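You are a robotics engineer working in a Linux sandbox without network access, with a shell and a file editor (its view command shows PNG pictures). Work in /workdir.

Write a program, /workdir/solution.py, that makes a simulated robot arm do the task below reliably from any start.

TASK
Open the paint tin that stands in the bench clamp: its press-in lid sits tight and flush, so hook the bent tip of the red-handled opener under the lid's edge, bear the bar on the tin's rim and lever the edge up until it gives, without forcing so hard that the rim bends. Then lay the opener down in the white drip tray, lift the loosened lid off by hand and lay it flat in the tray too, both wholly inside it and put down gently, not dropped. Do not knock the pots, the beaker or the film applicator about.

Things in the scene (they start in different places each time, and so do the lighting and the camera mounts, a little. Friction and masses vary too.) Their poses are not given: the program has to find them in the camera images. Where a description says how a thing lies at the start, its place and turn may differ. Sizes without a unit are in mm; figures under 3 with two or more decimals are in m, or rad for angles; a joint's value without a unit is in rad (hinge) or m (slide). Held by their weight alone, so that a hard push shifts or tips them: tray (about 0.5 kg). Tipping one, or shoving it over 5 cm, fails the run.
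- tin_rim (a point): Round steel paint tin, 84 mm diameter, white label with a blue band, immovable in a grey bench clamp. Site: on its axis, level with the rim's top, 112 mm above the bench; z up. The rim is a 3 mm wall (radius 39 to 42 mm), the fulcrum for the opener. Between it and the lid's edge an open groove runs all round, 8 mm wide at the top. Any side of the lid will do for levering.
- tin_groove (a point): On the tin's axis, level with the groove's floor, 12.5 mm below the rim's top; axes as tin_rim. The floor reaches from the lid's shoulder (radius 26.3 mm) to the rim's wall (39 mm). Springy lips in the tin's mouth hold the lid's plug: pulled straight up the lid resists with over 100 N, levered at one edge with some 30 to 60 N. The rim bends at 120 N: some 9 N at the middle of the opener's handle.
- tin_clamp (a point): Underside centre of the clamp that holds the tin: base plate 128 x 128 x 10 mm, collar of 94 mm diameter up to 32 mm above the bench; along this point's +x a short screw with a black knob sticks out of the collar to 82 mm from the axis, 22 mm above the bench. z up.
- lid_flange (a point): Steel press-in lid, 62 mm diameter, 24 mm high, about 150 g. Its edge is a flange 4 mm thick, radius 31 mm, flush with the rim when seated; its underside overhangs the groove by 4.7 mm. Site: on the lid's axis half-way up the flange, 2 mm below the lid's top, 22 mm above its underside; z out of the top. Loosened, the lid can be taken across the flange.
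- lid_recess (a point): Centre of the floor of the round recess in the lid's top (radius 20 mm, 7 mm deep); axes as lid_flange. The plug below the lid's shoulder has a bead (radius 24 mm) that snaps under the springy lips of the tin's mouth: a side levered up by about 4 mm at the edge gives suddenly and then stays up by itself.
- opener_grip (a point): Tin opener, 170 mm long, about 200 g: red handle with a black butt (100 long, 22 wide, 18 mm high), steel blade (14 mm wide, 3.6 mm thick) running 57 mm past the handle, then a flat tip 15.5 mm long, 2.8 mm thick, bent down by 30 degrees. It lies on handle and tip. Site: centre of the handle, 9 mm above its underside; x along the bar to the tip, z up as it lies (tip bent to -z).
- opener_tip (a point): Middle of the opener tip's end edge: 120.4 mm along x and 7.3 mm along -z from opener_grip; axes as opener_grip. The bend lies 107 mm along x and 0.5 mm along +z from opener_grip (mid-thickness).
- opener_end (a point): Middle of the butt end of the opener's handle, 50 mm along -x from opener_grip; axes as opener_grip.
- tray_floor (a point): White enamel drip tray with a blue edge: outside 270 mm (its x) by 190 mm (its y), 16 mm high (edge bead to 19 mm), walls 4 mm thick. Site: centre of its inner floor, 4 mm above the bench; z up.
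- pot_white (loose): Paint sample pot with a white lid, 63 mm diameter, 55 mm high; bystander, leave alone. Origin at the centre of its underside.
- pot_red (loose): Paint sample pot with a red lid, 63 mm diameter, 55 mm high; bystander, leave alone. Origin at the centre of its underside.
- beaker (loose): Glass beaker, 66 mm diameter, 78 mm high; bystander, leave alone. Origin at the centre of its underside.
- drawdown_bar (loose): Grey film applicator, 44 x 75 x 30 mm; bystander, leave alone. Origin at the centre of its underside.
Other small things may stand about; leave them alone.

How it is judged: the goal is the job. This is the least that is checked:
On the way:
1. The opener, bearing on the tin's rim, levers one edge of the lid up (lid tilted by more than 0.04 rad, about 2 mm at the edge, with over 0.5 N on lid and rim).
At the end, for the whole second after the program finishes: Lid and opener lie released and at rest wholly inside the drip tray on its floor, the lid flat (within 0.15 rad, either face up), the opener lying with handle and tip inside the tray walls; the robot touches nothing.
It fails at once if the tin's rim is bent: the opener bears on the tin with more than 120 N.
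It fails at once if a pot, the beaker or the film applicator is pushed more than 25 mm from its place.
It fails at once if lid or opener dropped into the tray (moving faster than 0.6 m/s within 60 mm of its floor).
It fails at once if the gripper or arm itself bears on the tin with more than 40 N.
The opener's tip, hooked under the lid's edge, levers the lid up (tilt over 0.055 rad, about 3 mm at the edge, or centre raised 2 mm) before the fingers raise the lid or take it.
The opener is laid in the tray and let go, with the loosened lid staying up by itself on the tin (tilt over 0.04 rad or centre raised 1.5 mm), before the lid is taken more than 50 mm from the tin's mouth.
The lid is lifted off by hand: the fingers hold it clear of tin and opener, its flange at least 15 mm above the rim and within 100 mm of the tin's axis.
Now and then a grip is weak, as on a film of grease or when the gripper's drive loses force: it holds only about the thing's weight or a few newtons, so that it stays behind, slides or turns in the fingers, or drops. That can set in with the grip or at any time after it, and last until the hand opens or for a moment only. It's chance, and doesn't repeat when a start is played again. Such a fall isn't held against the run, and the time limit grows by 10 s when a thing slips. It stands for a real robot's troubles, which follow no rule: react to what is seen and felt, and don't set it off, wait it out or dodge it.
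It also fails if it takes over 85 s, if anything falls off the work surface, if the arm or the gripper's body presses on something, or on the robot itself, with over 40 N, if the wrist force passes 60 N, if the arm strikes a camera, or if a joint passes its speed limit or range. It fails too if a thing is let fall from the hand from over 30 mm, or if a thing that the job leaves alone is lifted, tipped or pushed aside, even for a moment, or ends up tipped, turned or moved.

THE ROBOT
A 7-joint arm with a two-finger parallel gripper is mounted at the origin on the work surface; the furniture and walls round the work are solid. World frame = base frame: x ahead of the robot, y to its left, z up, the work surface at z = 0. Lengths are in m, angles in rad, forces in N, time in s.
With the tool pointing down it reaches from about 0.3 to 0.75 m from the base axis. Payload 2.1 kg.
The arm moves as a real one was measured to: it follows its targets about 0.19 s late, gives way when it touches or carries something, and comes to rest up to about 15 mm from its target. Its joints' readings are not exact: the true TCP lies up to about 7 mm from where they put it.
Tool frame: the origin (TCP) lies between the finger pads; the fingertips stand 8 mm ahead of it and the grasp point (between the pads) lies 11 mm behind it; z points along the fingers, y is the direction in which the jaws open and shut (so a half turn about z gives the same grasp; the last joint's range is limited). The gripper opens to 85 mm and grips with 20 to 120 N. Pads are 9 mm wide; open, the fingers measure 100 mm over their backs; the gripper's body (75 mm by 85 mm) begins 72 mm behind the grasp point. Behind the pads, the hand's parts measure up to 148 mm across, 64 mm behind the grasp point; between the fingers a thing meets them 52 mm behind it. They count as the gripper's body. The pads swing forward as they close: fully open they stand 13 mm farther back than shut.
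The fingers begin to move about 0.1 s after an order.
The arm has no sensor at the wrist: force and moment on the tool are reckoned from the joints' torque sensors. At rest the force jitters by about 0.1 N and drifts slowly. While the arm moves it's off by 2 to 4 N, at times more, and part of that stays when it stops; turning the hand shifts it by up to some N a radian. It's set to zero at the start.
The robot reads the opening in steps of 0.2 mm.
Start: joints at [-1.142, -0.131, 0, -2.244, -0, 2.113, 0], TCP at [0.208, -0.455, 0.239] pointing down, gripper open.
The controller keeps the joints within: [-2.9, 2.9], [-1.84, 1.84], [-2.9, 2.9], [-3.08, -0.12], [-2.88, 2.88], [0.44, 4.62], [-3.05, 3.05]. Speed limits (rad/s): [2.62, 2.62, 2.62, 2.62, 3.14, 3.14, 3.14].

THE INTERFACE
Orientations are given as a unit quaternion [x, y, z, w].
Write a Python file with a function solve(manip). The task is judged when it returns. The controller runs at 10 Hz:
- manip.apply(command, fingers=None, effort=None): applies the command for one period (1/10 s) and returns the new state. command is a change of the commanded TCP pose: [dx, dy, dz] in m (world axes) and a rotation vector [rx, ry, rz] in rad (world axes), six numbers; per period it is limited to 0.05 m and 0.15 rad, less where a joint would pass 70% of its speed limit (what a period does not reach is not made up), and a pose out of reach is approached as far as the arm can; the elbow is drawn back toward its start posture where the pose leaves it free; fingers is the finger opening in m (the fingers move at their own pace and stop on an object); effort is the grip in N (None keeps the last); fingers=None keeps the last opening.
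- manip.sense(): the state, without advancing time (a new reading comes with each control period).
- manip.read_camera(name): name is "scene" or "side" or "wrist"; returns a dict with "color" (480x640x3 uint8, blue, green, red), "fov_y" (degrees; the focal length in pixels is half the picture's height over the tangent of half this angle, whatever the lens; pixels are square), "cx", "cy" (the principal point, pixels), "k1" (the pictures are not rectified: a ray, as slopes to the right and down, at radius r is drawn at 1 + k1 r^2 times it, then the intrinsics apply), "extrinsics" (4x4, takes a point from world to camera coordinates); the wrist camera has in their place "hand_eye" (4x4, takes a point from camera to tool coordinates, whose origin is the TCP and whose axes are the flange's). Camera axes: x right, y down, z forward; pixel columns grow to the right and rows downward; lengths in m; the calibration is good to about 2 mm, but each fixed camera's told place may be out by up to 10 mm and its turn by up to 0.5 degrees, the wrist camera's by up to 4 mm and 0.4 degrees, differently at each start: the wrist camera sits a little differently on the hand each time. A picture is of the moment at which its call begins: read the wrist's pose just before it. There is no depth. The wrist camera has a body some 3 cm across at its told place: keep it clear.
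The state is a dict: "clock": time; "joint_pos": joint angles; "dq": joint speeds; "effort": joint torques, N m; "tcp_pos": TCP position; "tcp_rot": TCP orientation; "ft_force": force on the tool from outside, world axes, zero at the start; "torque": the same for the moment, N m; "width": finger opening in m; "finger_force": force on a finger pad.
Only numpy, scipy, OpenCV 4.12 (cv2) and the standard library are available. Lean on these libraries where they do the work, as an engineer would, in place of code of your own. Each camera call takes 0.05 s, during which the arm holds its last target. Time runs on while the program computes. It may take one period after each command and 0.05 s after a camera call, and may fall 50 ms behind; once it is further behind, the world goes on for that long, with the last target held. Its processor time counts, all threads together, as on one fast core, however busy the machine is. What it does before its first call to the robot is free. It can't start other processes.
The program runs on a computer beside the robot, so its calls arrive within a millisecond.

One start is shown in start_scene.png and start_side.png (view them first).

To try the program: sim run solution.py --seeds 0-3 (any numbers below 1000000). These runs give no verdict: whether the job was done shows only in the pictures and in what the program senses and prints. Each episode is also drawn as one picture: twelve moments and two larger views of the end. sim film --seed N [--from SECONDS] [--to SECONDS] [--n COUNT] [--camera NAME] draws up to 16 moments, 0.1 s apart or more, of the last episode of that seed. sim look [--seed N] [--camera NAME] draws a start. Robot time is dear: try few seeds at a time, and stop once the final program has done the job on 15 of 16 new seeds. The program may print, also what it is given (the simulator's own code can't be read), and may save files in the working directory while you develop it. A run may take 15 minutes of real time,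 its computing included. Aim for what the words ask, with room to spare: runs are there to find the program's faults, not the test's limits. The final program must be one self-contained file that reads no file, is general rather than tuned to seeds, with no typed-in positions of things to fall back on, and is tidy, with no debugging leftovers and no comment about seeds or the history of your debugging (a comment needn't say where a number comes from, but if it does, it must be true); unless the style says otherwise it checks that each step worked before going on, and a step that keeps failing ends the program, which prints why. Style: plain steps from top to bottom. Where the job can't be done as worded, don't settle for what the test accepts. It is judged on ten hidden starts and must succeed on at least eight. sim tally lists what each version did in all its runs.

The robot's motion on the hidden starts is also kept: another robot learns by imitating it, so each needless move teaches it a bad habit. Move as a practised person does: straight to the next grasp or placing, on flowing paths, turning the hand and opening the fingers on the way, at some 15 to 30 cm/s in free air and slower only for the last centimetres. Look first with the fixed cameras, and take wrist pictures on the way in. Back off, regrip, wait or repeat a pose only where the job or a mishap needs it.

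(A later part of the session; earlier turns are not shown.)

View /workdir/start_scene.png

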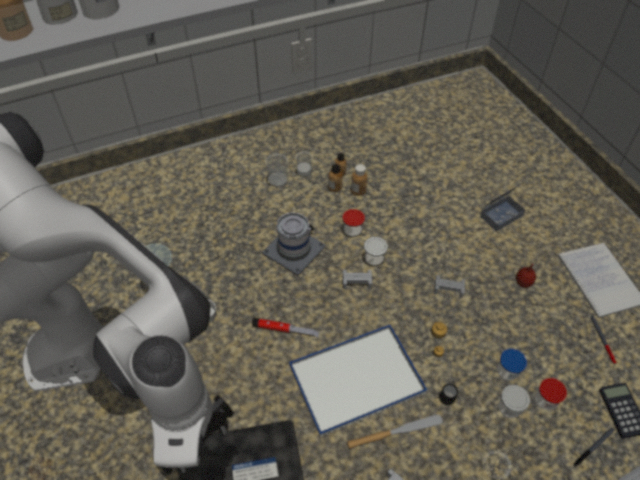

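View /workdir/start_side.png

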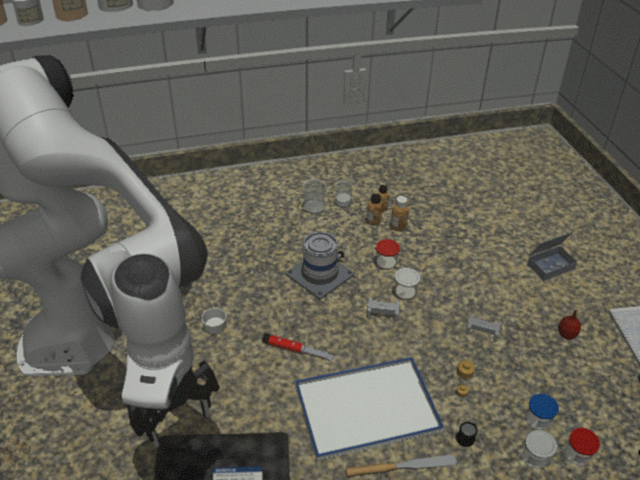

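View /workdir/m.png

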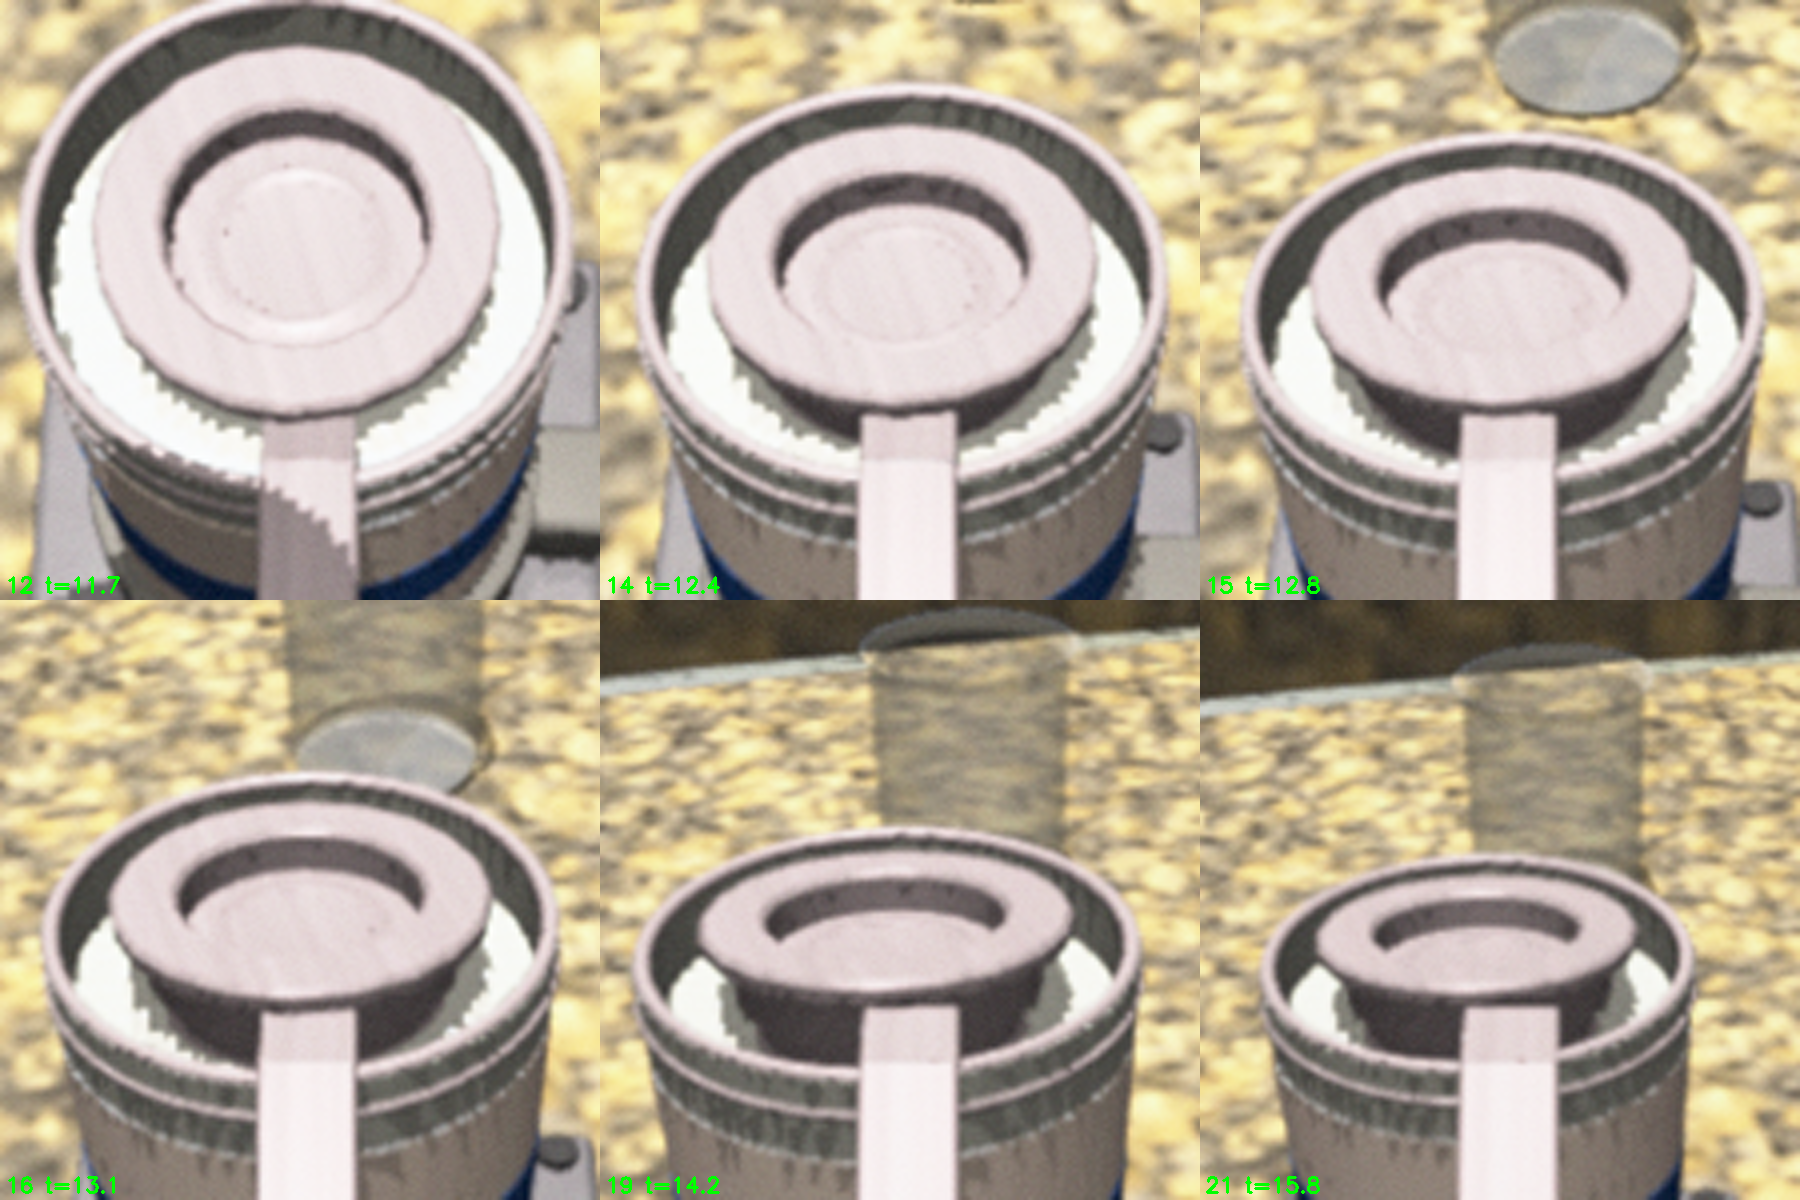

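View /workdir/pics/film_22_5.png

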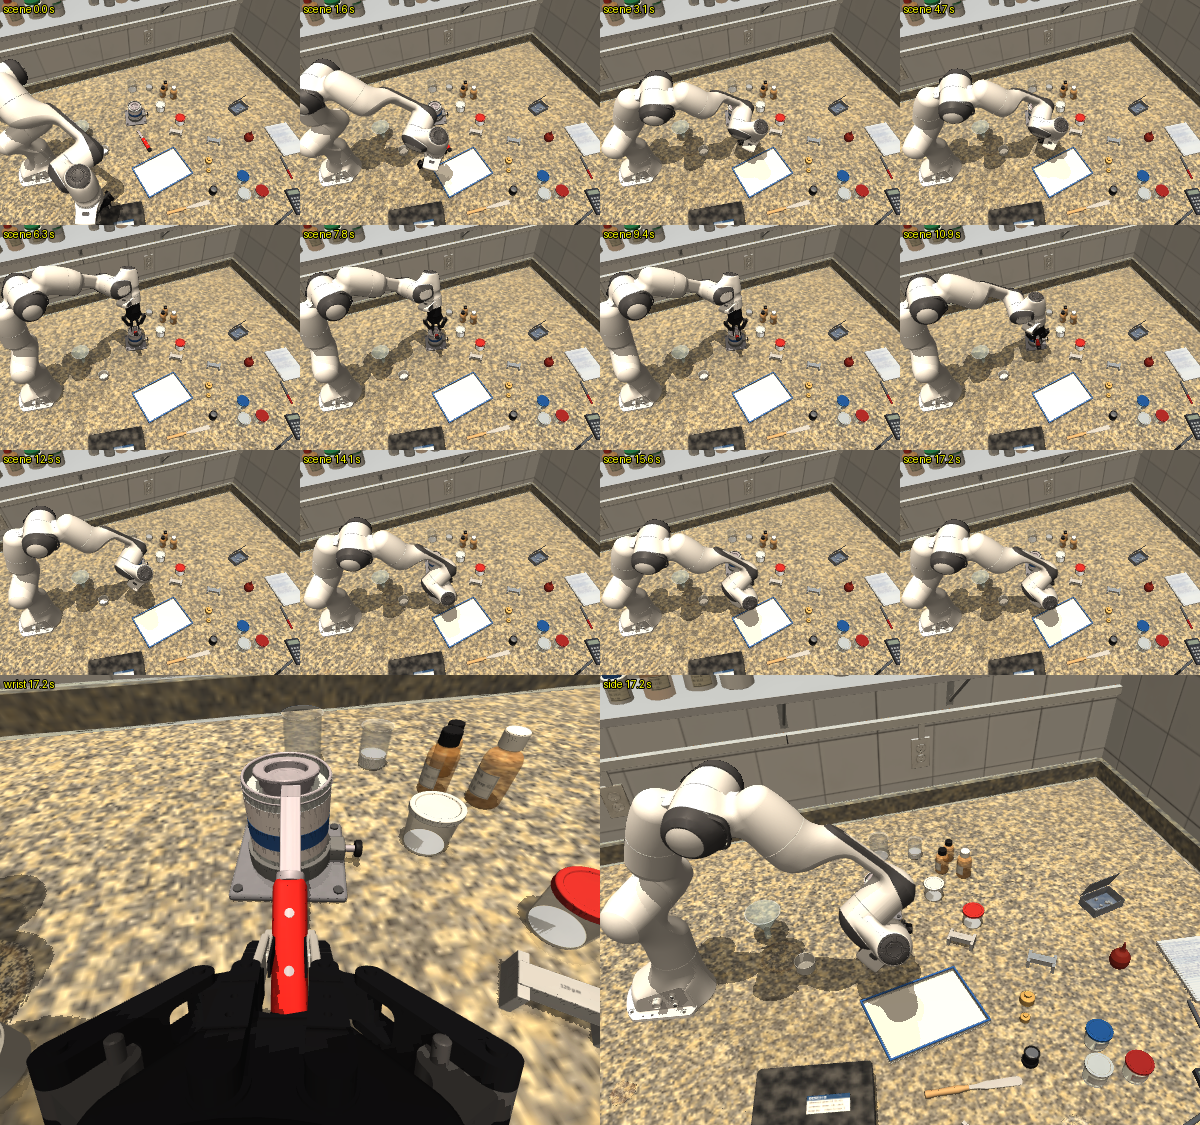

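```bash
cd /workdir; cat > t.py <<'E'
from lib import *
exec(open('off.py').read())
m=np.array([2.5,1.8,-.8])/1000
def arc(h,a,b):
    t=h+rad(np.r_[np.arange(a,b,3),-np.arange(a,b,3)]);return np.c_[np.cos(t),np.sin(t),0*t]
def meas(w,c,h):
    u=along(h)
    c=spot_circles(w,c,(.039,.042),.008)[0]
    for reach in(.003,.0015):
        e1=circle_edges(w,c,.039,reach,1,arc(h,1,100));e2=circle_edges(w,c,.042,reach,-1,arc(h,120,165))
        px=np.vstack([e1,e2]);want=np.r_[[.0391]*len(e1),[.042]*len(e2)]
        f=least_squares(lambda c:np.linalg.norm(w.on_plane(px,c[2])-c,axis=1)-want,c,loss='cauchy',f_scale=.0003,x_scale=.001);c=f.x
    out=[]
    for r,reach,sign,sp,R in((.033,.004,-1,arc(h,1,30),.031),(.023,.006,1,arc(h,1,40),.0203),(.026,.009,-1,arc(h,140,165),.031)):
        e=circle_edges(w,c,r,reach,sign,sp)
        if len(e)<5: out.append(np.nan);continue
        f=least_squares(lambda z:np.linalg.norm((w.on_plane(e,c[2]+z[0])-c)[:,:2],axis=1)-R,[0.],loss='soft_l1',f_scale=.0002,x_scale=.001);out.append(f.x[0]*1000)
    d=c-w.eye
    return c,np.array(out),np.hypot(*d[:2])/-d[2]
R0=hand_rot(0,-LEAN).T
for k,ii in (('a',range(12,18)),('b',range(13,19)),('c',range(10,22))):
  log,pics=load(k);W=[(s,c) for n,s,c in pics if n=='wrist']
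  o,r=locate_held([wv(*x,m)[1] for x in W[3:5]],-R0@GRIP,R0)
  for i in ii:
    w,h=wv(*W[i],m);c,out,sl=meas(w,np.array([.5605,.146,.111]),rad(80));s=W[i][0];H=Rot.from_quat(s['tcp_rot']).as_matrix();u=along(rad(80))
    rel=lambda P:np.array([-(s['tcp_pos']+H@(o+r@P)-c)@u,(s['tcp_pos']+H@(o+r@P)-c)[2]])*1000
    print(k,i,c*1000,'far,recess,near',out,'slope %.2f'%sl,'tip',rel(TIP),'heel',rel(HEEL),'th %.1f'%np.degrees(np.arcsin(-(H@r@TIP_DIR)[2])))
E
python3 t.py
```

```text
a 12 [559.89 150.11 107.76] far,recess,near [ nan  nan -0.1] slope 0.69 tip [ 36.78 -16.96] heel [ 46.77 -11.1 ] th 37.3
a 13 [558.07 143.76 111.66] far,recess,near [ nan 1.43 5.56] slope 0.91 tip [ 27.23 -20.31] heel [ 38.04 -16.13] th 28.1
a 14 [557.69 141.19 113.62] far,recess,near [ nan 1.12 4.62] slope 1.16 tip [ 22.77 -21.56] heel [ 34.03 -18.84] th 20.5
a 15 [558.99 151.38 107.76] far,recess,near [ 0.56 -0.66  0.18] slope 1.33 tip [ 31.91 -14.95] heel [ 43.33 -13.  ] th 16.6
a 16 [559.01 151.32 106.46] far,recess,near [ 0.74 -0.75 -0.3 ] slope 1.15 tip [46.9  28.19] heel [58.37 29.84] th 15.1
a 17 [558.4  151.38 106.06] far,recess,near [ 0.71 -0.82 -0.27] slope 1.19 tip [69.55 21.95] heel [80.89 24.33] th 18.8
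b 13 [560.86 149.09 107.4 ] far,recess,near [  nan -1.45  2.72] slope 0.40 tip [31.14 -4.24] heel [39.93  3.31] th 47.6
b 14 [560.36 150.   106.9 ] far,recess,near [  nan -0.35  2.39] slope 0.61 tip [30.66 -2.25] heel [40.7   3.53] th 36.9
b 15 [559.74 150.25 107.34] far,recess,near [1.   0.35 3.7 ] slope 0.84 tip [30.31 -1.08] heel [41.18  2.94] th 27.2
b 16 [559.35 150.67 107.43] far,recess,near [1.38 0.83 5.04] slope 1.06 tip [29.29  0.85] heel [40.59  3.38] th 19.5
b 17 [559.26 151.08 107.32] far,recess,near [1.43 0.87 5.56] slope 1.20 tip [29.59  1.99] heel [41.04  3.72] th 15.5
b 18 [559.32 150.75 106.64] far,recess,near [ 0.96 -0.39  0.13] slope 1.06 tip [44.36 37.61] heel [55.82 39.27] th 15.2
c 10 [560.42 141.87 115.63] far,recess,near [  nan  4.77 27.98] slope 0.35 tip [ 22.15 -12.79] heel [30.8  -5.07] th 48.7
c 11 [559.8  139.53 107.2 ] far,recess,near [  nan 14.48 33.89] slope 0.45 tip [18.28 -0.32] heel [27.82  6.25] th 41.5
c 12 [560.23 149.82 107.25] far,recess,near [0.84 0.15 3.7 ] slope 0.65 tip [28.56 -1.32] heel [38.84  4.03] th 34.4
c 13 [559.81 150.13 107.49] far,recess,near [0.98 0.32 4.04] slope 0.83 tip [28.77 -0.31] heel [39.62  3.74] th 27.4
c 14 [559.45 150.67 107.44] far,recess,near [1.38 0.76 4.82] slope 1.03 tip [28.97  1.04] heel [40.24  3.74] th 20.4
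c 15 [559.32 151.62 107.21] far,recess,near [1.32 0.9  5.65] slope 1.25 tip [29.43  2.69] heel [40.92  4.15] th 14.1
c 16 [559.01 152.14 107.2 ] far,recess,near [1.69 1.33 6.87] slope 1.48 tip [29.85  3.75] heel [41.43  4.13] th 8.8
c 17 [556.45 135.19 115.28] far,recess,near [ 2.41  2.55 -2.76] slope 1.66 tip [12.95 -3.6 ] heel [24.52 -4.04] th 4.7
c 18 [555.98 133.29 115.45] far,recess,near [ 2.49  2.75 -2.44] slope 1.82 tip [11.74 -3.34] heel [23.28 -4.29] th 2.2
c 19 [556.   133.8  115.02] far,recess,near [ 2.46  2.72 -2.29] slope 1.87 tip [12.2  -2.45] heel [23.73 -3.57] th 1.4
c 20 [554.87 130.62 116.05] far,recess,near [ 2.59  2.82 -2.19] slope 1.84 tip [44.55 16.99] heel [56.08 15.86] th 1.4
c 21 [555.26 130.44 116.17] far,recess,near [ 2.56  2.83 -2.28] slope 1.84 tip [44.46 16.89] heel [55.99 15.77] th 1.4
```

```bash
cd /workdir; python3 - <<'E'
s=open('lib.py').read()
a=s.index("def locate_tin");b=s.index("LINKS =")
s=s[:a]+'''def fit_circles(view, centre, radii, fit_height):
    """Refine the centre of level, concentric circles; None if they are not there."""
    def full(x):
        return x if fit_height else np.r_[x, centre[2]]
    for reach in (0.0025, 0.0012):
        edges = [circle_edges(view, centre, r, reach) for r in radii]
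        pixels, wanted = np.vstack(edges), np.repeat(radii, [len(e) for e in edges])
        if len(pixels) < 15 * len(radii):
            return None
        fit = least_squares(lambda x: np.linalg.norm(view.on_plane(pixels, full(x)[2]) - full(x), axis=1) - wanted,
                            centre[:2 + fit_height], loss="cauchy", f_scale=0.0003, x_scale=0.001, max_nfev=15)
        centre = full(fit.x)
    print('   circ',centre*1000,[len(e) for e in edges],(np.abs(fit.fun) < 0.0004).sum()) #D
    return centre if (np.abs(fit.fun) < 0.0004).sum() >= 15 * len(radii) else None


def locate_tin(view, guess, reach):
    centre, _ = spot_circles(view, guess, (RECESS_R, FLANGE_R, RIM_INNER, RIM_OUTER), reach)
    return fit_circles(view, centre, (RECESS_R + 0.0003, FLANGE_R - 0.0003, RIM_INNER + 0.0001), True)


def locate_lid(view, guess, reach):
    centre, _ = spot_circles(view, guess, (RECESS_R, FLANGE_R), reach)
    return fit_circles(view, centre, (RECESS_R + 0.0003, FLANGE_R - 0.0003), False)


'''+s[b:]
open('lib.py','w').write(s)
E
cat > steps.py <<'E'


def travel_time(arm, place, heading):
    return max(0.6 + np.linalg.norm(place - arm.goal[:3]) / 0.3, abs(heading - arm.goal[3]) / 0.92)


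def lower(arm, depth):
    """Let the present move go on, and up to depth further down, until something bears the hand."""
    arm.run(0.55)
    arm.move(depth / 0.018, arm.goal[:3] - depth * UP)
    lightest = arm.state["ft_force"][2]
    while arm.left() > 0:
        arm.tick()
        force = arm.state["ft_force"][2]
        lightest = min(lightest, force)
        print('     lower %.1f %.1f %.1f'%(arm.place[2]*1000,arm.error[2]*1000,force)) #D
        if force > lightest + 2.5 and arm.error[2] < -0.0012:
            arm.halt(arm.place[2] - 0.001)
            return True
    return False


def solve(manip):
    views=[fixed_view(manip,n) for n in('scene','side')]
    tin=np.mean([find_tin(v) for v in views],0)
    tray=np.mean([find_tray(v)[0] for v in views],0); turn=find_tray(views[1])[1]
    centre=np.mean([find_opener(v)[0] for v in views],0); heading=find_opener(views[1])[1]; c0=centre
    arm=Arm(manip)
    heading=arm.reachable(heading,centre)
    above=centre+.08*UP-.02*along(heading)
    arm.move(travel_time(arm,above,heading),above,heading,-LEAN)
    arm.run(.55)
    arm.mount=mount_error(arm.look()[1]); print('mount',arm.mount*1000)
    arm.fingers=.045
    def aim(T):
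        nonlocal centre,heading
        w,h=arm.look(); centre,hh=locate_opener(w,centre,heading); heading+=wrap(hh-heading)
        print(arm.now,'opener',centre*1000,heading,arm.error*1000)
        arm.move(T,centre+bar_rot(heading,0)@GRIP,heading)
    aim(1.1); arm.run(.7); aim(.5); arm.run(.2)
    d=centre-c0; print('shift',d*1000); tray+=d; tin+=d
    arm.fingers,arm.effort=0,100
    arm.wait(.6); arm.load=1.9
    R0=hand_rot(0,-LEAN).T; o,r=-R0@GRIP,R0
    H=[]
    def held():
        nonlocal o,r
        w,h=arm.look(); H.append(h); o,r=locate_held(H,o,r)
        print(arm.now,'held',R0.T@o*1000,Rot.from_matrix(R0.T@r).as_euler('ZYX',True),(o+r@TIP)*1000); return w
    held()
    heading=azimuth(tin)+rad(60); gam=rad(42); u=along(heading)
    def tcp_for(rr,z): return tin-rr*u+z*UP-hand_rot(heading,gam-LEAN)@(o+r@TIP)
    goal=tcp_for(.0347,.03)
    T=travel_time(arm,goal,heading)
    arm.move(1.1,np.r_[arm.goal[:2],goal[2]])
    arm.move(T,goal,heading,gam-LEAN,delay=.5)
    arm.wait(.4); held(); arm.wait(.3); held()
    arm.run(.5); w=held(); tin=locate_tin(w,tin,.03)
    arm.move(1.0,tcp_for(.0343,.007)); arm.run(.5)
    w=arm.look()[0]; tin=locate_tin(w,tin,.008)
    def rep():
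        p,R=arm.tcp; d=p+R@(o+r@TIP)-tin; he=p+R@(o+r@HEEL)-tin
        th=np.degrees(np.arcsin(-(R@r@TIP_DIR)[2]))
        print('%.2f'%arm.now,'tip r %.1f y %.1f z %.1f'%(-d@u*1000,d@np.cross(UP,u)*1000,d[2]*1000),'heel %.1f %.1f'%(-he@u*1000,he[2]*1000),'th %.1f'%th,np.round(arm.error*1000,1),'F',np.round(bar_rot(heading,0).T@arm.state['ft_force'],1),'M',np.round(bar_rot(heading,0).T@arm.state['torque'],2))
    arm.move(.5,tcp_for(.0343,.007))
    arm.move(1.3,tcp_for(.0322,-.013))
    while arm.left()>0.1: arm.tick(); rep()
    arm.steer_by(o+r@HEEL)
    arm.move(1.0,tin-.0385*u-.000*UP); arm.move(3.6,pitch=rad(-27)-LEAN)
    k=0
    while arm.left()>0.1:
        arm.tick(); k+=1
        if k%2: rep()
    arm.move(.7,arm.goal[:3]-.018*u+.001*UP); arm.move(.9,arm.goal[:3]+.02*UP-.02*u,pitch=rad(-12)-LEAN,delay=.45)
    arm.run(.3)
    lid_lift(arm.look()[0],tin,heading)
    # opener to the tray
    T=bar_rot(turn,0); h2=turn+rad(12)
    spot=tray+T@[-.02,.038,0]+.013*UP-.035*along(h2)
    arm.run(.19); arm.steer_by(o)
    t=travel_time(arm,spot,h2)
    arm.move(t,np.r_[spot[:2],arm.goal[2]],h2,-LEAN)
    arm.move(1.2,spot+.003*UP,delay=t-.8)
    print('lower',lower(arm,.012))
    arm.fingers=.05; arm.load=0; arm.wait(.4)
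    arm.steer_by(np.zeros(3))
    above=tin+.06*UP
    arm.move(1.1,np.r_[arm.goal[:2],above[2]])
    arm.move(travel_time(arm,above,heading),above,heading,0,delay=.4)
    arm.wait(.5); arm.look(); arm.fingers=.072
    arm.run(.5)
    lid=locate_lid(arm.look()[0],tin+.003*UP,.015)
    arm.move(1.1,lid+.001*UP); arm.run(.75)
    lid=locate_lid(arm.look()[0],lid,.005)
    arm.move(.5,lid+.001*UP)
    print('lower',lower(arm,.012))
    arm.look()
    arm.fingers,arm.effort=.04,80
    def rep2(): print('%.2f'%arm.now,(arm.place-tin)*1000,np.round(arm.error*1000,1),np.round(arm.state['ft_force'],1),arm.state['width'],arm.state['finger_force'])
    for i in range(6): arm.tick(); rep2()
    arm.look()
    arm.load=1.4
    arm.move(2,arm.goal[:3]+.05*UP)
    while arm.left()>0: arm.tick(); rep2()
    arm.look()
    spot=tray+T@[.05,-.035,0]+.028*UP; h3=heading-rad(20)
    t=travel_time(arm,spot,h3)
    arm.move(t,np.r_[spot[:2],arm.goal[2]],h3)
    arm.move(1.3,spot+.003*UP,delay=t-.9)
    print('lower',lower(arm,.015))
    arm.look()
    arm.fingers=.08; arm.load=0; arm.wait(.4)
    arm.move(.9,arm.goal[:3]+.1*UP); arm.run(); arm.look()
E
python3 - <<'E'
s=open('/workdir/lib.py').read()
s=s.replace("    def left(self):",'''    def halt(self, height):
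        self.moves, self.goal[2] = [], height

    def left(self):''')
open('/workdir/lib.py','w').write(s)
E
cat lib.py steps.py rec.py > try.py; sim run try.py --seeds 5;  python3 show.py 17683 $(seq 9 17)
```

View /workdir/m.png

```text
seed 5: ran (27.55 s)
  peaks (forces smoothed over 0.04 s; joint_speed as a share of its limit): {'wrist_N': 18.78, 'joint_speed': 0.45}
  printed:
    mount [ 2.2131  1.4924 -1.7207]
    2.2 opener [549.0383 -76.9742   7.9437] 1.7043406478912853 [ 3.8868  3.4756  0.6778  2.3991 -1.8492 -1.6868]
    2.85 opener [550.5661 -77.5193   8.1884] 1.7003766065267043 [ 0.5204 -2.021   0.6409  2.455  -3.7623 -4.5335]
    shift [ 3.222  -8.4215 -0.8116]
    4.0 held [-9.9096  0.1799 -1.9052] [ 0.0166 -0.7931  0.    ] [-97.0338   0.2149  53.5647]
    4.45 held [-9.8815  0.1981 -2.115 ] [-0.0146 -0.7203  0.0004] [-96.8993   0.1674  53.9025]
    4.8 held [-9.9297  0.1733 -1.9467] [-0.002  -0.5015  0.0003] [-96.7115   0.1691  54.1368]
    5.65 held [-9.9203  0.1241 -1.735 ] [-0.0303 -0.4288  0.0005] [-96.7376   0.0605  54.084 ]
       circ [561.0756 145.8563 110.8042] [47, 35, 21] 96
       circ [562.8099 146.5381 111.8611] [49, 44, 43] 135
    6.50 tip r 39.3 y -0.4 z 14.4 heel 44.3 24.8 th 71.6 [ 0.3  3.1 -1.3  0.1 -7.3  2.8] F [ 3.  -4.3 -2.4] M [-1.31 -1.49  0.43]
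    6.60 tip r 37.1 y 0.7 z 11.3 heel 42.1 21.8 th 71.7 [-0.8  2.1 -2.4  0.  -4.3  0.8] F [ 2.  -3.8 -3. ] M [-1.15 -1.11  0.21]
    6.70 tip r 36.2 y 1.7 z 7.5 heel 41.1 18.0 th 71.7 [-0.5  0.7 -2.2  0.6 -4.2  0.7] F [ 1.2 -4.6 -2.3] M [-1.61 -0.82  0.05]
    6.80 tip r 36.0 y 1.7 z 4.5 heel 41.0 14.9 th 71.7 [ 0.4  0.2 -0.8  1.4 -5.3  1.1] F [ 0.6 -4.7 -2.6] M [-1.66 -0.72 -0.02]
    6.90 tip r 36.0 y 0.7 z 2.9 heel 40.9 13.4 th 71.7 [ 0.6  0.8  0.4  1.4 -5.9  0.9] F [ 0.7 -3.9 -2.8] M [-1.21 -0.74  0.03]
    7.00 tip r 35.7 y 0.1 z 2.1 heel 40.6 12.5 th 71.7 [ 0.4  1.4  0.7  1.  -5.   1. ] F [ 1.4 -3.7 -3. ] M [-1.07 -0.95  0.16]
    7.10 tip r 35.2 y -0.0 z 1.1 heel 40.1 11.5 th 71.7 [ 0.2  1.6 -0.   1.2 -3.9  0.8] F [ 0.9 -3.8 -2.9] M [-1.12 -0.78  0.07]
    7.20 tip r 34.6 y 0.0 z -0.9 heel 39.6 9.6 th 71.7 [ 0.2  1.4 -1.1  1.7 -3.5  0.8] F [ 0.5 -3.2 -2.9] M [-0.93 -0.59 -0.01]
    7.30 tip r 34.2 y -0.0 z -3.6 heel 39.1 6.9 th 71.7 [ 0.2  1.1 -1.4  1.8 -3.2  0.8] F [ 0.1 -2.8 -3.6] M [-0.66 -0.55 -0.06]
    7.40 tip r 33.6 y -0.3 z -6.3 heel 38.6 4.2 th 71.6 [ 0.1  0.9 -0.9  1.3 -3.1  0.8] F [ 0.3 -3.3 -3.5] M [-0.78 -0.63 -0.09]
    7.50 tip r 33.0 y -0.4 z -8.4 heel 38.0 2.1 th 71.6 [-0.2  0.8 -0.4  0.6 -2.4  0.7] F [ 1.6 -3.2 -3.1] M [-0.83 -1.02  0.1 ]
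    7.60 tip r 32.9 y -0.4 z -9.6 heel 37.9 0.9 th 71.7 [-0.5  0.5 -0.4  0.3 -2.1  0.3] F [ 0.9 -2.7 -2.2] M [-0.68 -0.8   0.11]
    7.70 tip r 33.1 y -0.7 z -9.7 heel 38.1 0.8 th 71.7 [-0.4  0.4 -1.   1.  -2.1  0.3] F [ 0.9 -2.5 -1.9] M [-0.52 -0.77  0.07]
    7.80 tip r 33.2 y -0.9 z -9.9 heel 38.2 0.6 th 71.7 [-0.5  0.8 -2.3  1.9 -1.5  0.4] F [ 0.7 -1.9 -1.1] M [-0.43 -0.68  0.07]
    7.90 tip r 33.4 y -1.0 z -10.1 heel 38.3 0.4 th 71.8 [-0.6  1.  -3.   2.6 -0.8  0.2] F [ 0.7 -1.9 -0.9] M [-0.34 -0.64  0.06]
    8.10 tip r 33.5 y -1.8 z -10.5 heel 38.4 -0.0 th 71.7 [-0.8  1.2 -3.   4.   0.2 -0.1] F [ 1.4 -1.6  0.2] M [-0.25 -0.84  0.17]
    8.30 tip r 32.7 y -2.2 z -10.1 heel 37.8 0.3 th 70.6 [-1.8  0.7 -2.8  9.5  1.5  1.9] F [ 1.3 -2.4 -0.4] M [-0.59 -0.77  0.15]
    8.50 tip r 32.0 y -1.5 z -10.0 heel 37.6 0.2 th 68.1 [-1.8  0.1 -2.4  5.4 -0.5  0.6] F [ 2.1 -4.2 -0.3] M [-1.32 -1.04  0.21]
    8.70 tip r 30.5 y 0.3 z -9.5 heel 36.7 0.3 th 64.9 [-1.2 -0.8 -1.6  5.4 -2.4 -1.2] F [ 1.1 -4.4 -0. ] M [-1.54 -0.65 -0.1 ]
    8.90 tip r 29.6 y 1.6 z -9.4 heel 36.4 -0.0 th 60.9 [-0.  -2.5 -0.9  4.2 -6.  -3.3] F [-0.3 -3.5 -1.1] M [-1.16 -0.06 -0.34]
    9.10 tip r 28.4 y 2.0 z -9.1 heel 36.0 -0.3 th 56.1 [ 0.3 -2.5 -0.2  1.9 -7.5 -4.1] F [ 1.2 -2.9 -0.8] M [-1.16 -0.5  -0.14]
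    9.30 tip r 27.0 y 2.5 z -8.6 heel 35.4 -0.5 th 51.0 [ 0.5 -3.3  0.2  0.7 -8.5 -5.1] F [ 0.1 -3.3  0.9] M [-1.47 -0.23 -0.43]
    9.50 tip r 26.3 y 2.7 z -7.1 heel 35.4 0.1 th 45.4 [ 0.6 -3.6  0.2 -0.7 -8.3 -6. ] F [-1.8 -3.5 -1.2] M [-1.22  0.69 -0.82]
    9.70 tip r 26.6 y 4.3 z -3.8 heel 36.3 2.5 th 39.7 [ 1.6 -3.3 -1.2 -0.8 -6.4 -6.2] F [-1.  -3.6 -1. ] M [-1.24  0.72 -0.81]
    9.90 tip r 26.1 y 3.8 z -2.9 heel 36.4 2.4 th 34.0 [ 3.  -3.1 -3.1 -0.6 -3.6 -6.1] F [-2.3 -2.4 -1.3] M [-0.83  1.28 -0.92]
    10.10 tip r 25.8 y 0.8 z -4.9 heel 36.5 -0.6 th 28.7 [ 1.  -2.2 -1.1  3.9 -0.6 -4.4] F [-2.1 -3.4 -0.2] M [-0.83  0.99 -1.25]
    10.30 tip r 25.6 y 2.9 z -2.7 heel 36.7 0.6 th 23.3 [ 1.  -2.5 -0.5  9.2  0.  -0.5] F [-2.9 -4.7 -1.2] M [-1.08  1.41 -1.84]
    10.50 tip r 25.8 y 3.3 z -1.7 heel 37.2 0.6 th 18.1 [ 2.6 -2.  -1.8  7.5 -5.7 -2.5] F [-1.4 -2.2 -1.1] M [-0.43  1.3  -0.89]
    10.70 tip r 25.3 y 3.1 z -1.0 heel 36.8 0.3 th 13.4 [ 2.1 -2.1 -0.7  4.1 -6.4 -6.4] F [-4.6 -2.8  0.1] M [-0.68  1.44 -1.61]
    10.90 tip r 25.2 y 3.0 z 0.0 heel 36.8 0.5 th 9.4 [ 1.8 -2.2 -0.9  2.5 -6.1 -7.4] F [-5.2 -1.8  1.1] M [-0.72  1.21 -1.46]
    11.10 tip r 25.4 y 2.5 z 0.6 heel 37.0 0.5 th 6.2 [ 1.7 -2.1 -0.8  2.1 -5.1 -7.5] F [-4.8 -3.3 -0.8] M [-0.54  1.69 -1.87]
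    11.30 tip r 25.6 y 2.2 z 1.2 heel 37.2 0.5 th 3.9 [ 1.2 -1.7 -0.7  0.7 -4.  -6.3] F [-4.9 -3.2 -1.5] M [-0.36  1.95 -1.89]
    11.50 tip r 26.3 y 0.4 z 1.0 heel 37.8 0.2 th 2.8 [ 1.  -1.4 -0.5  0.2 -3.5 -4.7] F [-5.2 -3.1 -1.5] M [-0.28  1.86 -1.85]
       lift 9.44 44 40 0.4626082030981787
         lower 39.4 -2.5 -1.7
         lower 28.9 -1.4 -1.2
         lower 20.4 -0.5 -1.8
         lower 14.1 -0.3 0.2
         lower 14.0 -0.5 1.6
         lower 13.5 -4.2 8.6
    lower True
       circ [564.7907 149.3651 114.8611] [72, 71] 106
       circ [566.732  150.5985 114.8611] [72, 61] 78
         lower 127.3 -0.4 0.9
         lower 119.9 1.3 0.1
         lower 114.6 2.8 0.9
         lower 114.0 2.9 1.4
         lower 113.6 -0.8 9.0
         lower 113.5 -3.1 13.1
    lower True
    19.05 [3.189  2.7235 1.5764] [ 0.8  1.3 -1.   5.7 -3.1 -0.1] [-3.7 -1.9 13.3] 0.072046 6.172964146826416
    19.15 [3.6223 2.6542 4.6227] [ 0.7  1.3 -1.   6.7 -2.6 -0.5] [ 1.1 -6.2  4.3] 0.059169 44.39606487490437
    19.25 [3.064  1.3855 4.0978] [ 0.3  1.4 -4.   4.  -0.2  4.4] [ 0.7 -0.9  4. ] 0.056235 84.0240678540431
    19.35 [2.971  0.4974 2.9128] [ 0.9  2.7 -3.5  5.4 -1.3  5.8] [ 0.9 -0.9  8.8] 0.056235 85.13020429119933
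    19.45 [3.0983 0.5731 2.9662] [ 1.   3.6 -2.3  6.3 -2.8  4.5] [ 0.6 -2.   9.2] 0.056235 85.14130629657302
    19.55 [3.138  0.5851 2.9355] [ 0.8  3.5 -2.4  7.1 -2.4  1.9] [ 0.2 -2.7 10.3] 0.056235 85.31312005827203
    19.70 [3.1572 0.5662 2.9288] [ 0.8  3.5 -2.3  6.1 -2.8  2.2] [ 0.4 -2.5 10. ] 0.056235 85.2496670500841
    19.80 [3.2582 0.6215 3.1068] [ 0.8  3.5 -2.3  4.3 -3.4  2.8] [ 0.5 -2.4  7.9] 0.056235 84.80418133316562
    19.90 [3.2892 0.6693 3.2237] [ 0.7  3.4 -2.5  4.4 -3.1  3.4] [ 0.1 -2.7  7. ] 0.056235 84.66622764535714
    20.00 [3.3313 0.7852 3.4467] [ 0.6  3.4 -2.2  5.5 -2.5  3.2] [ 0.7 -2.7  5.6] 0.056235 84.40665321308188
    20.10 [3.4745 1.0326 3.9822] [ 0.6  3.3 -1.3  5.4 -2.2  4.2] [ 0.5 -2.3  3.5] 0.056235 84.12619069567882
    20.20 [3.501  1.2373 4.3315] [ 0.4  3.  -0.2  3.7 -1.9  4.4] [ 1.6 -1.5  1. ] 0.056072000000000004 84.5392508385703
    20.30 [3.4012 1.5495 4.7958] [ 0.4  2.8  1.7  2.5 -1.9  3.9] [ 2.2 -1.2 -1.4] 0.056072000000000004 85.0203566334676
    20.40 [3.5537 2.2699 5.8824] [ 0.5  2.5  3.9  2.4 -3.6  3.8] [ 2.7 -1.1 -3.6] 0.056072000000000004 85.32892456278205
    20.50 [3.8749 2.7631 8.1105] [ 0.4  1.8  5.8  2.5 -5.2  3. ] [ 3.  -1.3 -1.8] 0.056072000000000004 85.4185067396611
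    20.60 [ 4.3566  2.274  12.9603] [ 0.   1.3  6.9  2.7 -6.8  2. ] [ 4.  -1.6 -1. ] 0.056072000000000004 85.76632905984297
    20.70 [ 5.2945  2.4676 19.7404] [-0.4  1.8  5.6  3.2 -6.8  2. ] [ 3.5 -2.2 -0.5] 0.056072000000000004 85.84924557013437
    20.80 [ 4.4669  2.6334 25.3528] [-1.4  1.6  2.5  1.4 -2.4  2. ] [ 2.2 -1.8 -0.4] 0.056072000000000004 85.84922863868997
    20.90 [ 3.2765  2.7431 28.972 ] [-0.5  1.4  0.6  1.4 -1.5  2.3] [ 2.4 -1.8 -0.3] 0.056072000000000004 85.8451387588866
    21.00 [ 2.8651  2.7755 31.4049] [ 0.6  1.3  0.7  2.5 -2.7  2.4] [ 2.3 -2.  -0.5] 0.056072000000000004 85.83625925006345
    21.10 [ 3.4577  2.7987 34.1515] [ 1.1  1.3  1.9  2.8 -3.3  2.7] [ 3.4 -1.8 -0.6] 0.056072000000000004 85.83529624622315
    21.20 [ 4.338   2.7328 37.6681] [ 0.5  1.3  2.7  2.3 -3.6  2.3] [ 3.8 -2.8 -0.2] 0.056072000000000004 85.83785181166604
    21.30 [ 4.6765  2.6604 41.253 ] [-0.4  1.3  2.4  2.  -3.7  1.9] [ 4.6 -2.3 -0.1] 0.056072000000000004 85.84181289654225
    21.40 [ 4.0985  2.6506 44.0577] [-0.8  1.4  1.8  2.1 -3.4  2.4] [ 4.2 -0.9 -0.5] 0.056072000000000004 85.84017046261579
    21.50 [ 3.5289  2.8147 46.1698] [-0.2  1.4  1.6  2.5 -3.3  2.7] [ 4.6 -0.7  0.1] 0.056072000000000004 85.839501733426
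    21.60 [ 3.6196  3.0602 47.6378] [ 0.4  1.2  1.6  2.7 -3.3  2.7] [ 4.3 -1.3 -0.2] 0.056072000000000004 85.84226287901402
    21.70 [ 3.8977  3.0041 48.4557] [ 0.3  1.   1.7  2.1 -1.8  2.2] [ 4.6 -1.2 -0.7] 0.056072000000000004 85.84222235251218
    21.80 [ 4.2655  2.7254 48.848 ] [ 0.   1.1  1.8  1.6 -0.5  1.6] [ 4.4 -0.9 -0.8] 0.056072000000000004 85.84050366422161
         lower 54.1 -0.7 -1.8
         lower 43.4 0.2 -1.4
         lower 35.2 0.0 -1.9
         lower 32.6 -0.5 1.5
         lower 32.7 -4.1 2.4
    lower True
    log 17683
seed 5 drawn, picture: /workdir/pics/film_23_5.png
1 run
Traceback (most recent call last):
  File "/workdir/show.py", line 7, in <module>
    im=W[i][2]['color'].copy(); cv2.putText(im,f"{i} t={W[i][1]['clock']:.1f}",(5,470),0,.7,(0,255,0),2); ims.append(im)
       ~^^^
IndexError: list index out of range
```

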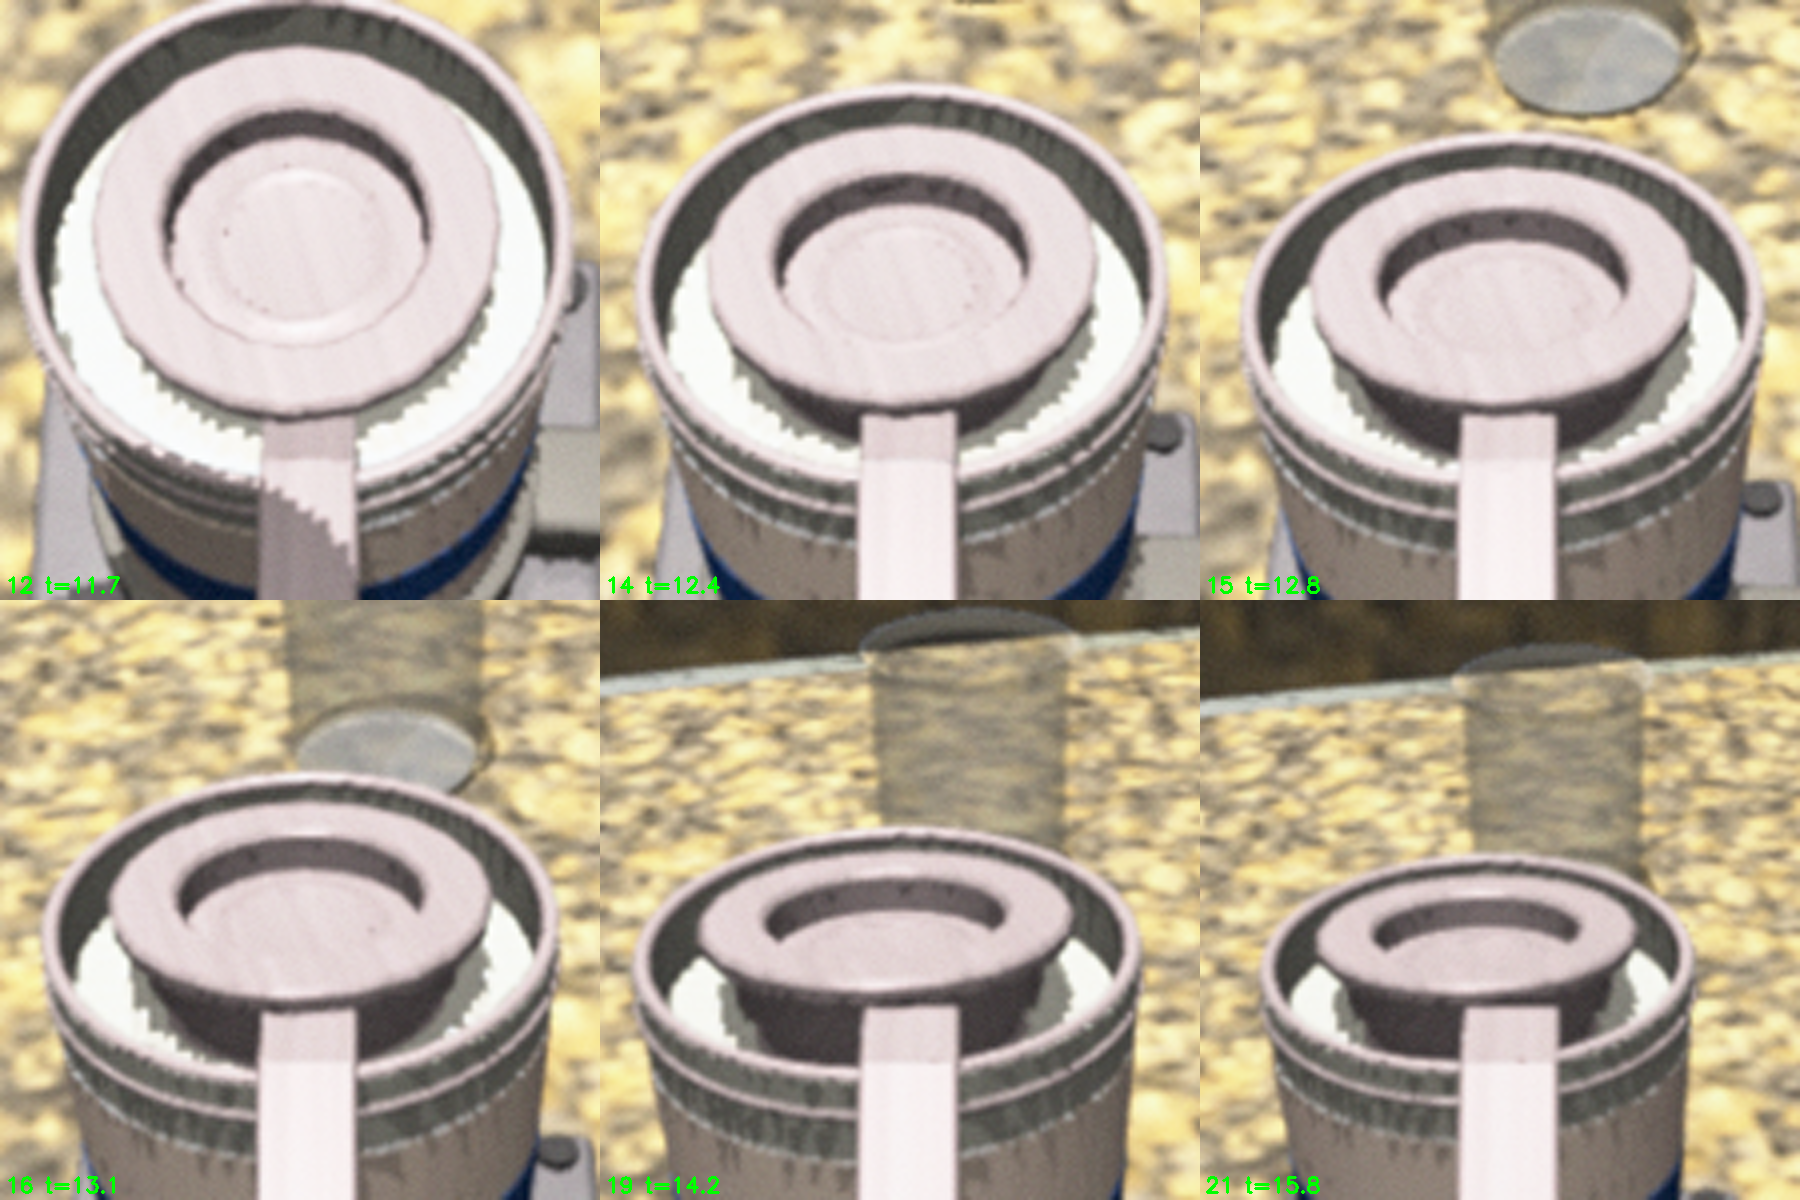

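```bash
cd /workdir; cp d/run_17683.pkl d/run_d.pkl; sed -i 's/^idx=\[int(i) for i in sys.argv\[2:\]\]/idx=[int(i) for i in sys.argv[2:] if int(i)<len(W)]/' show.py; python3 show.py d $(seq 8 17)
```

View /workdir/m.png

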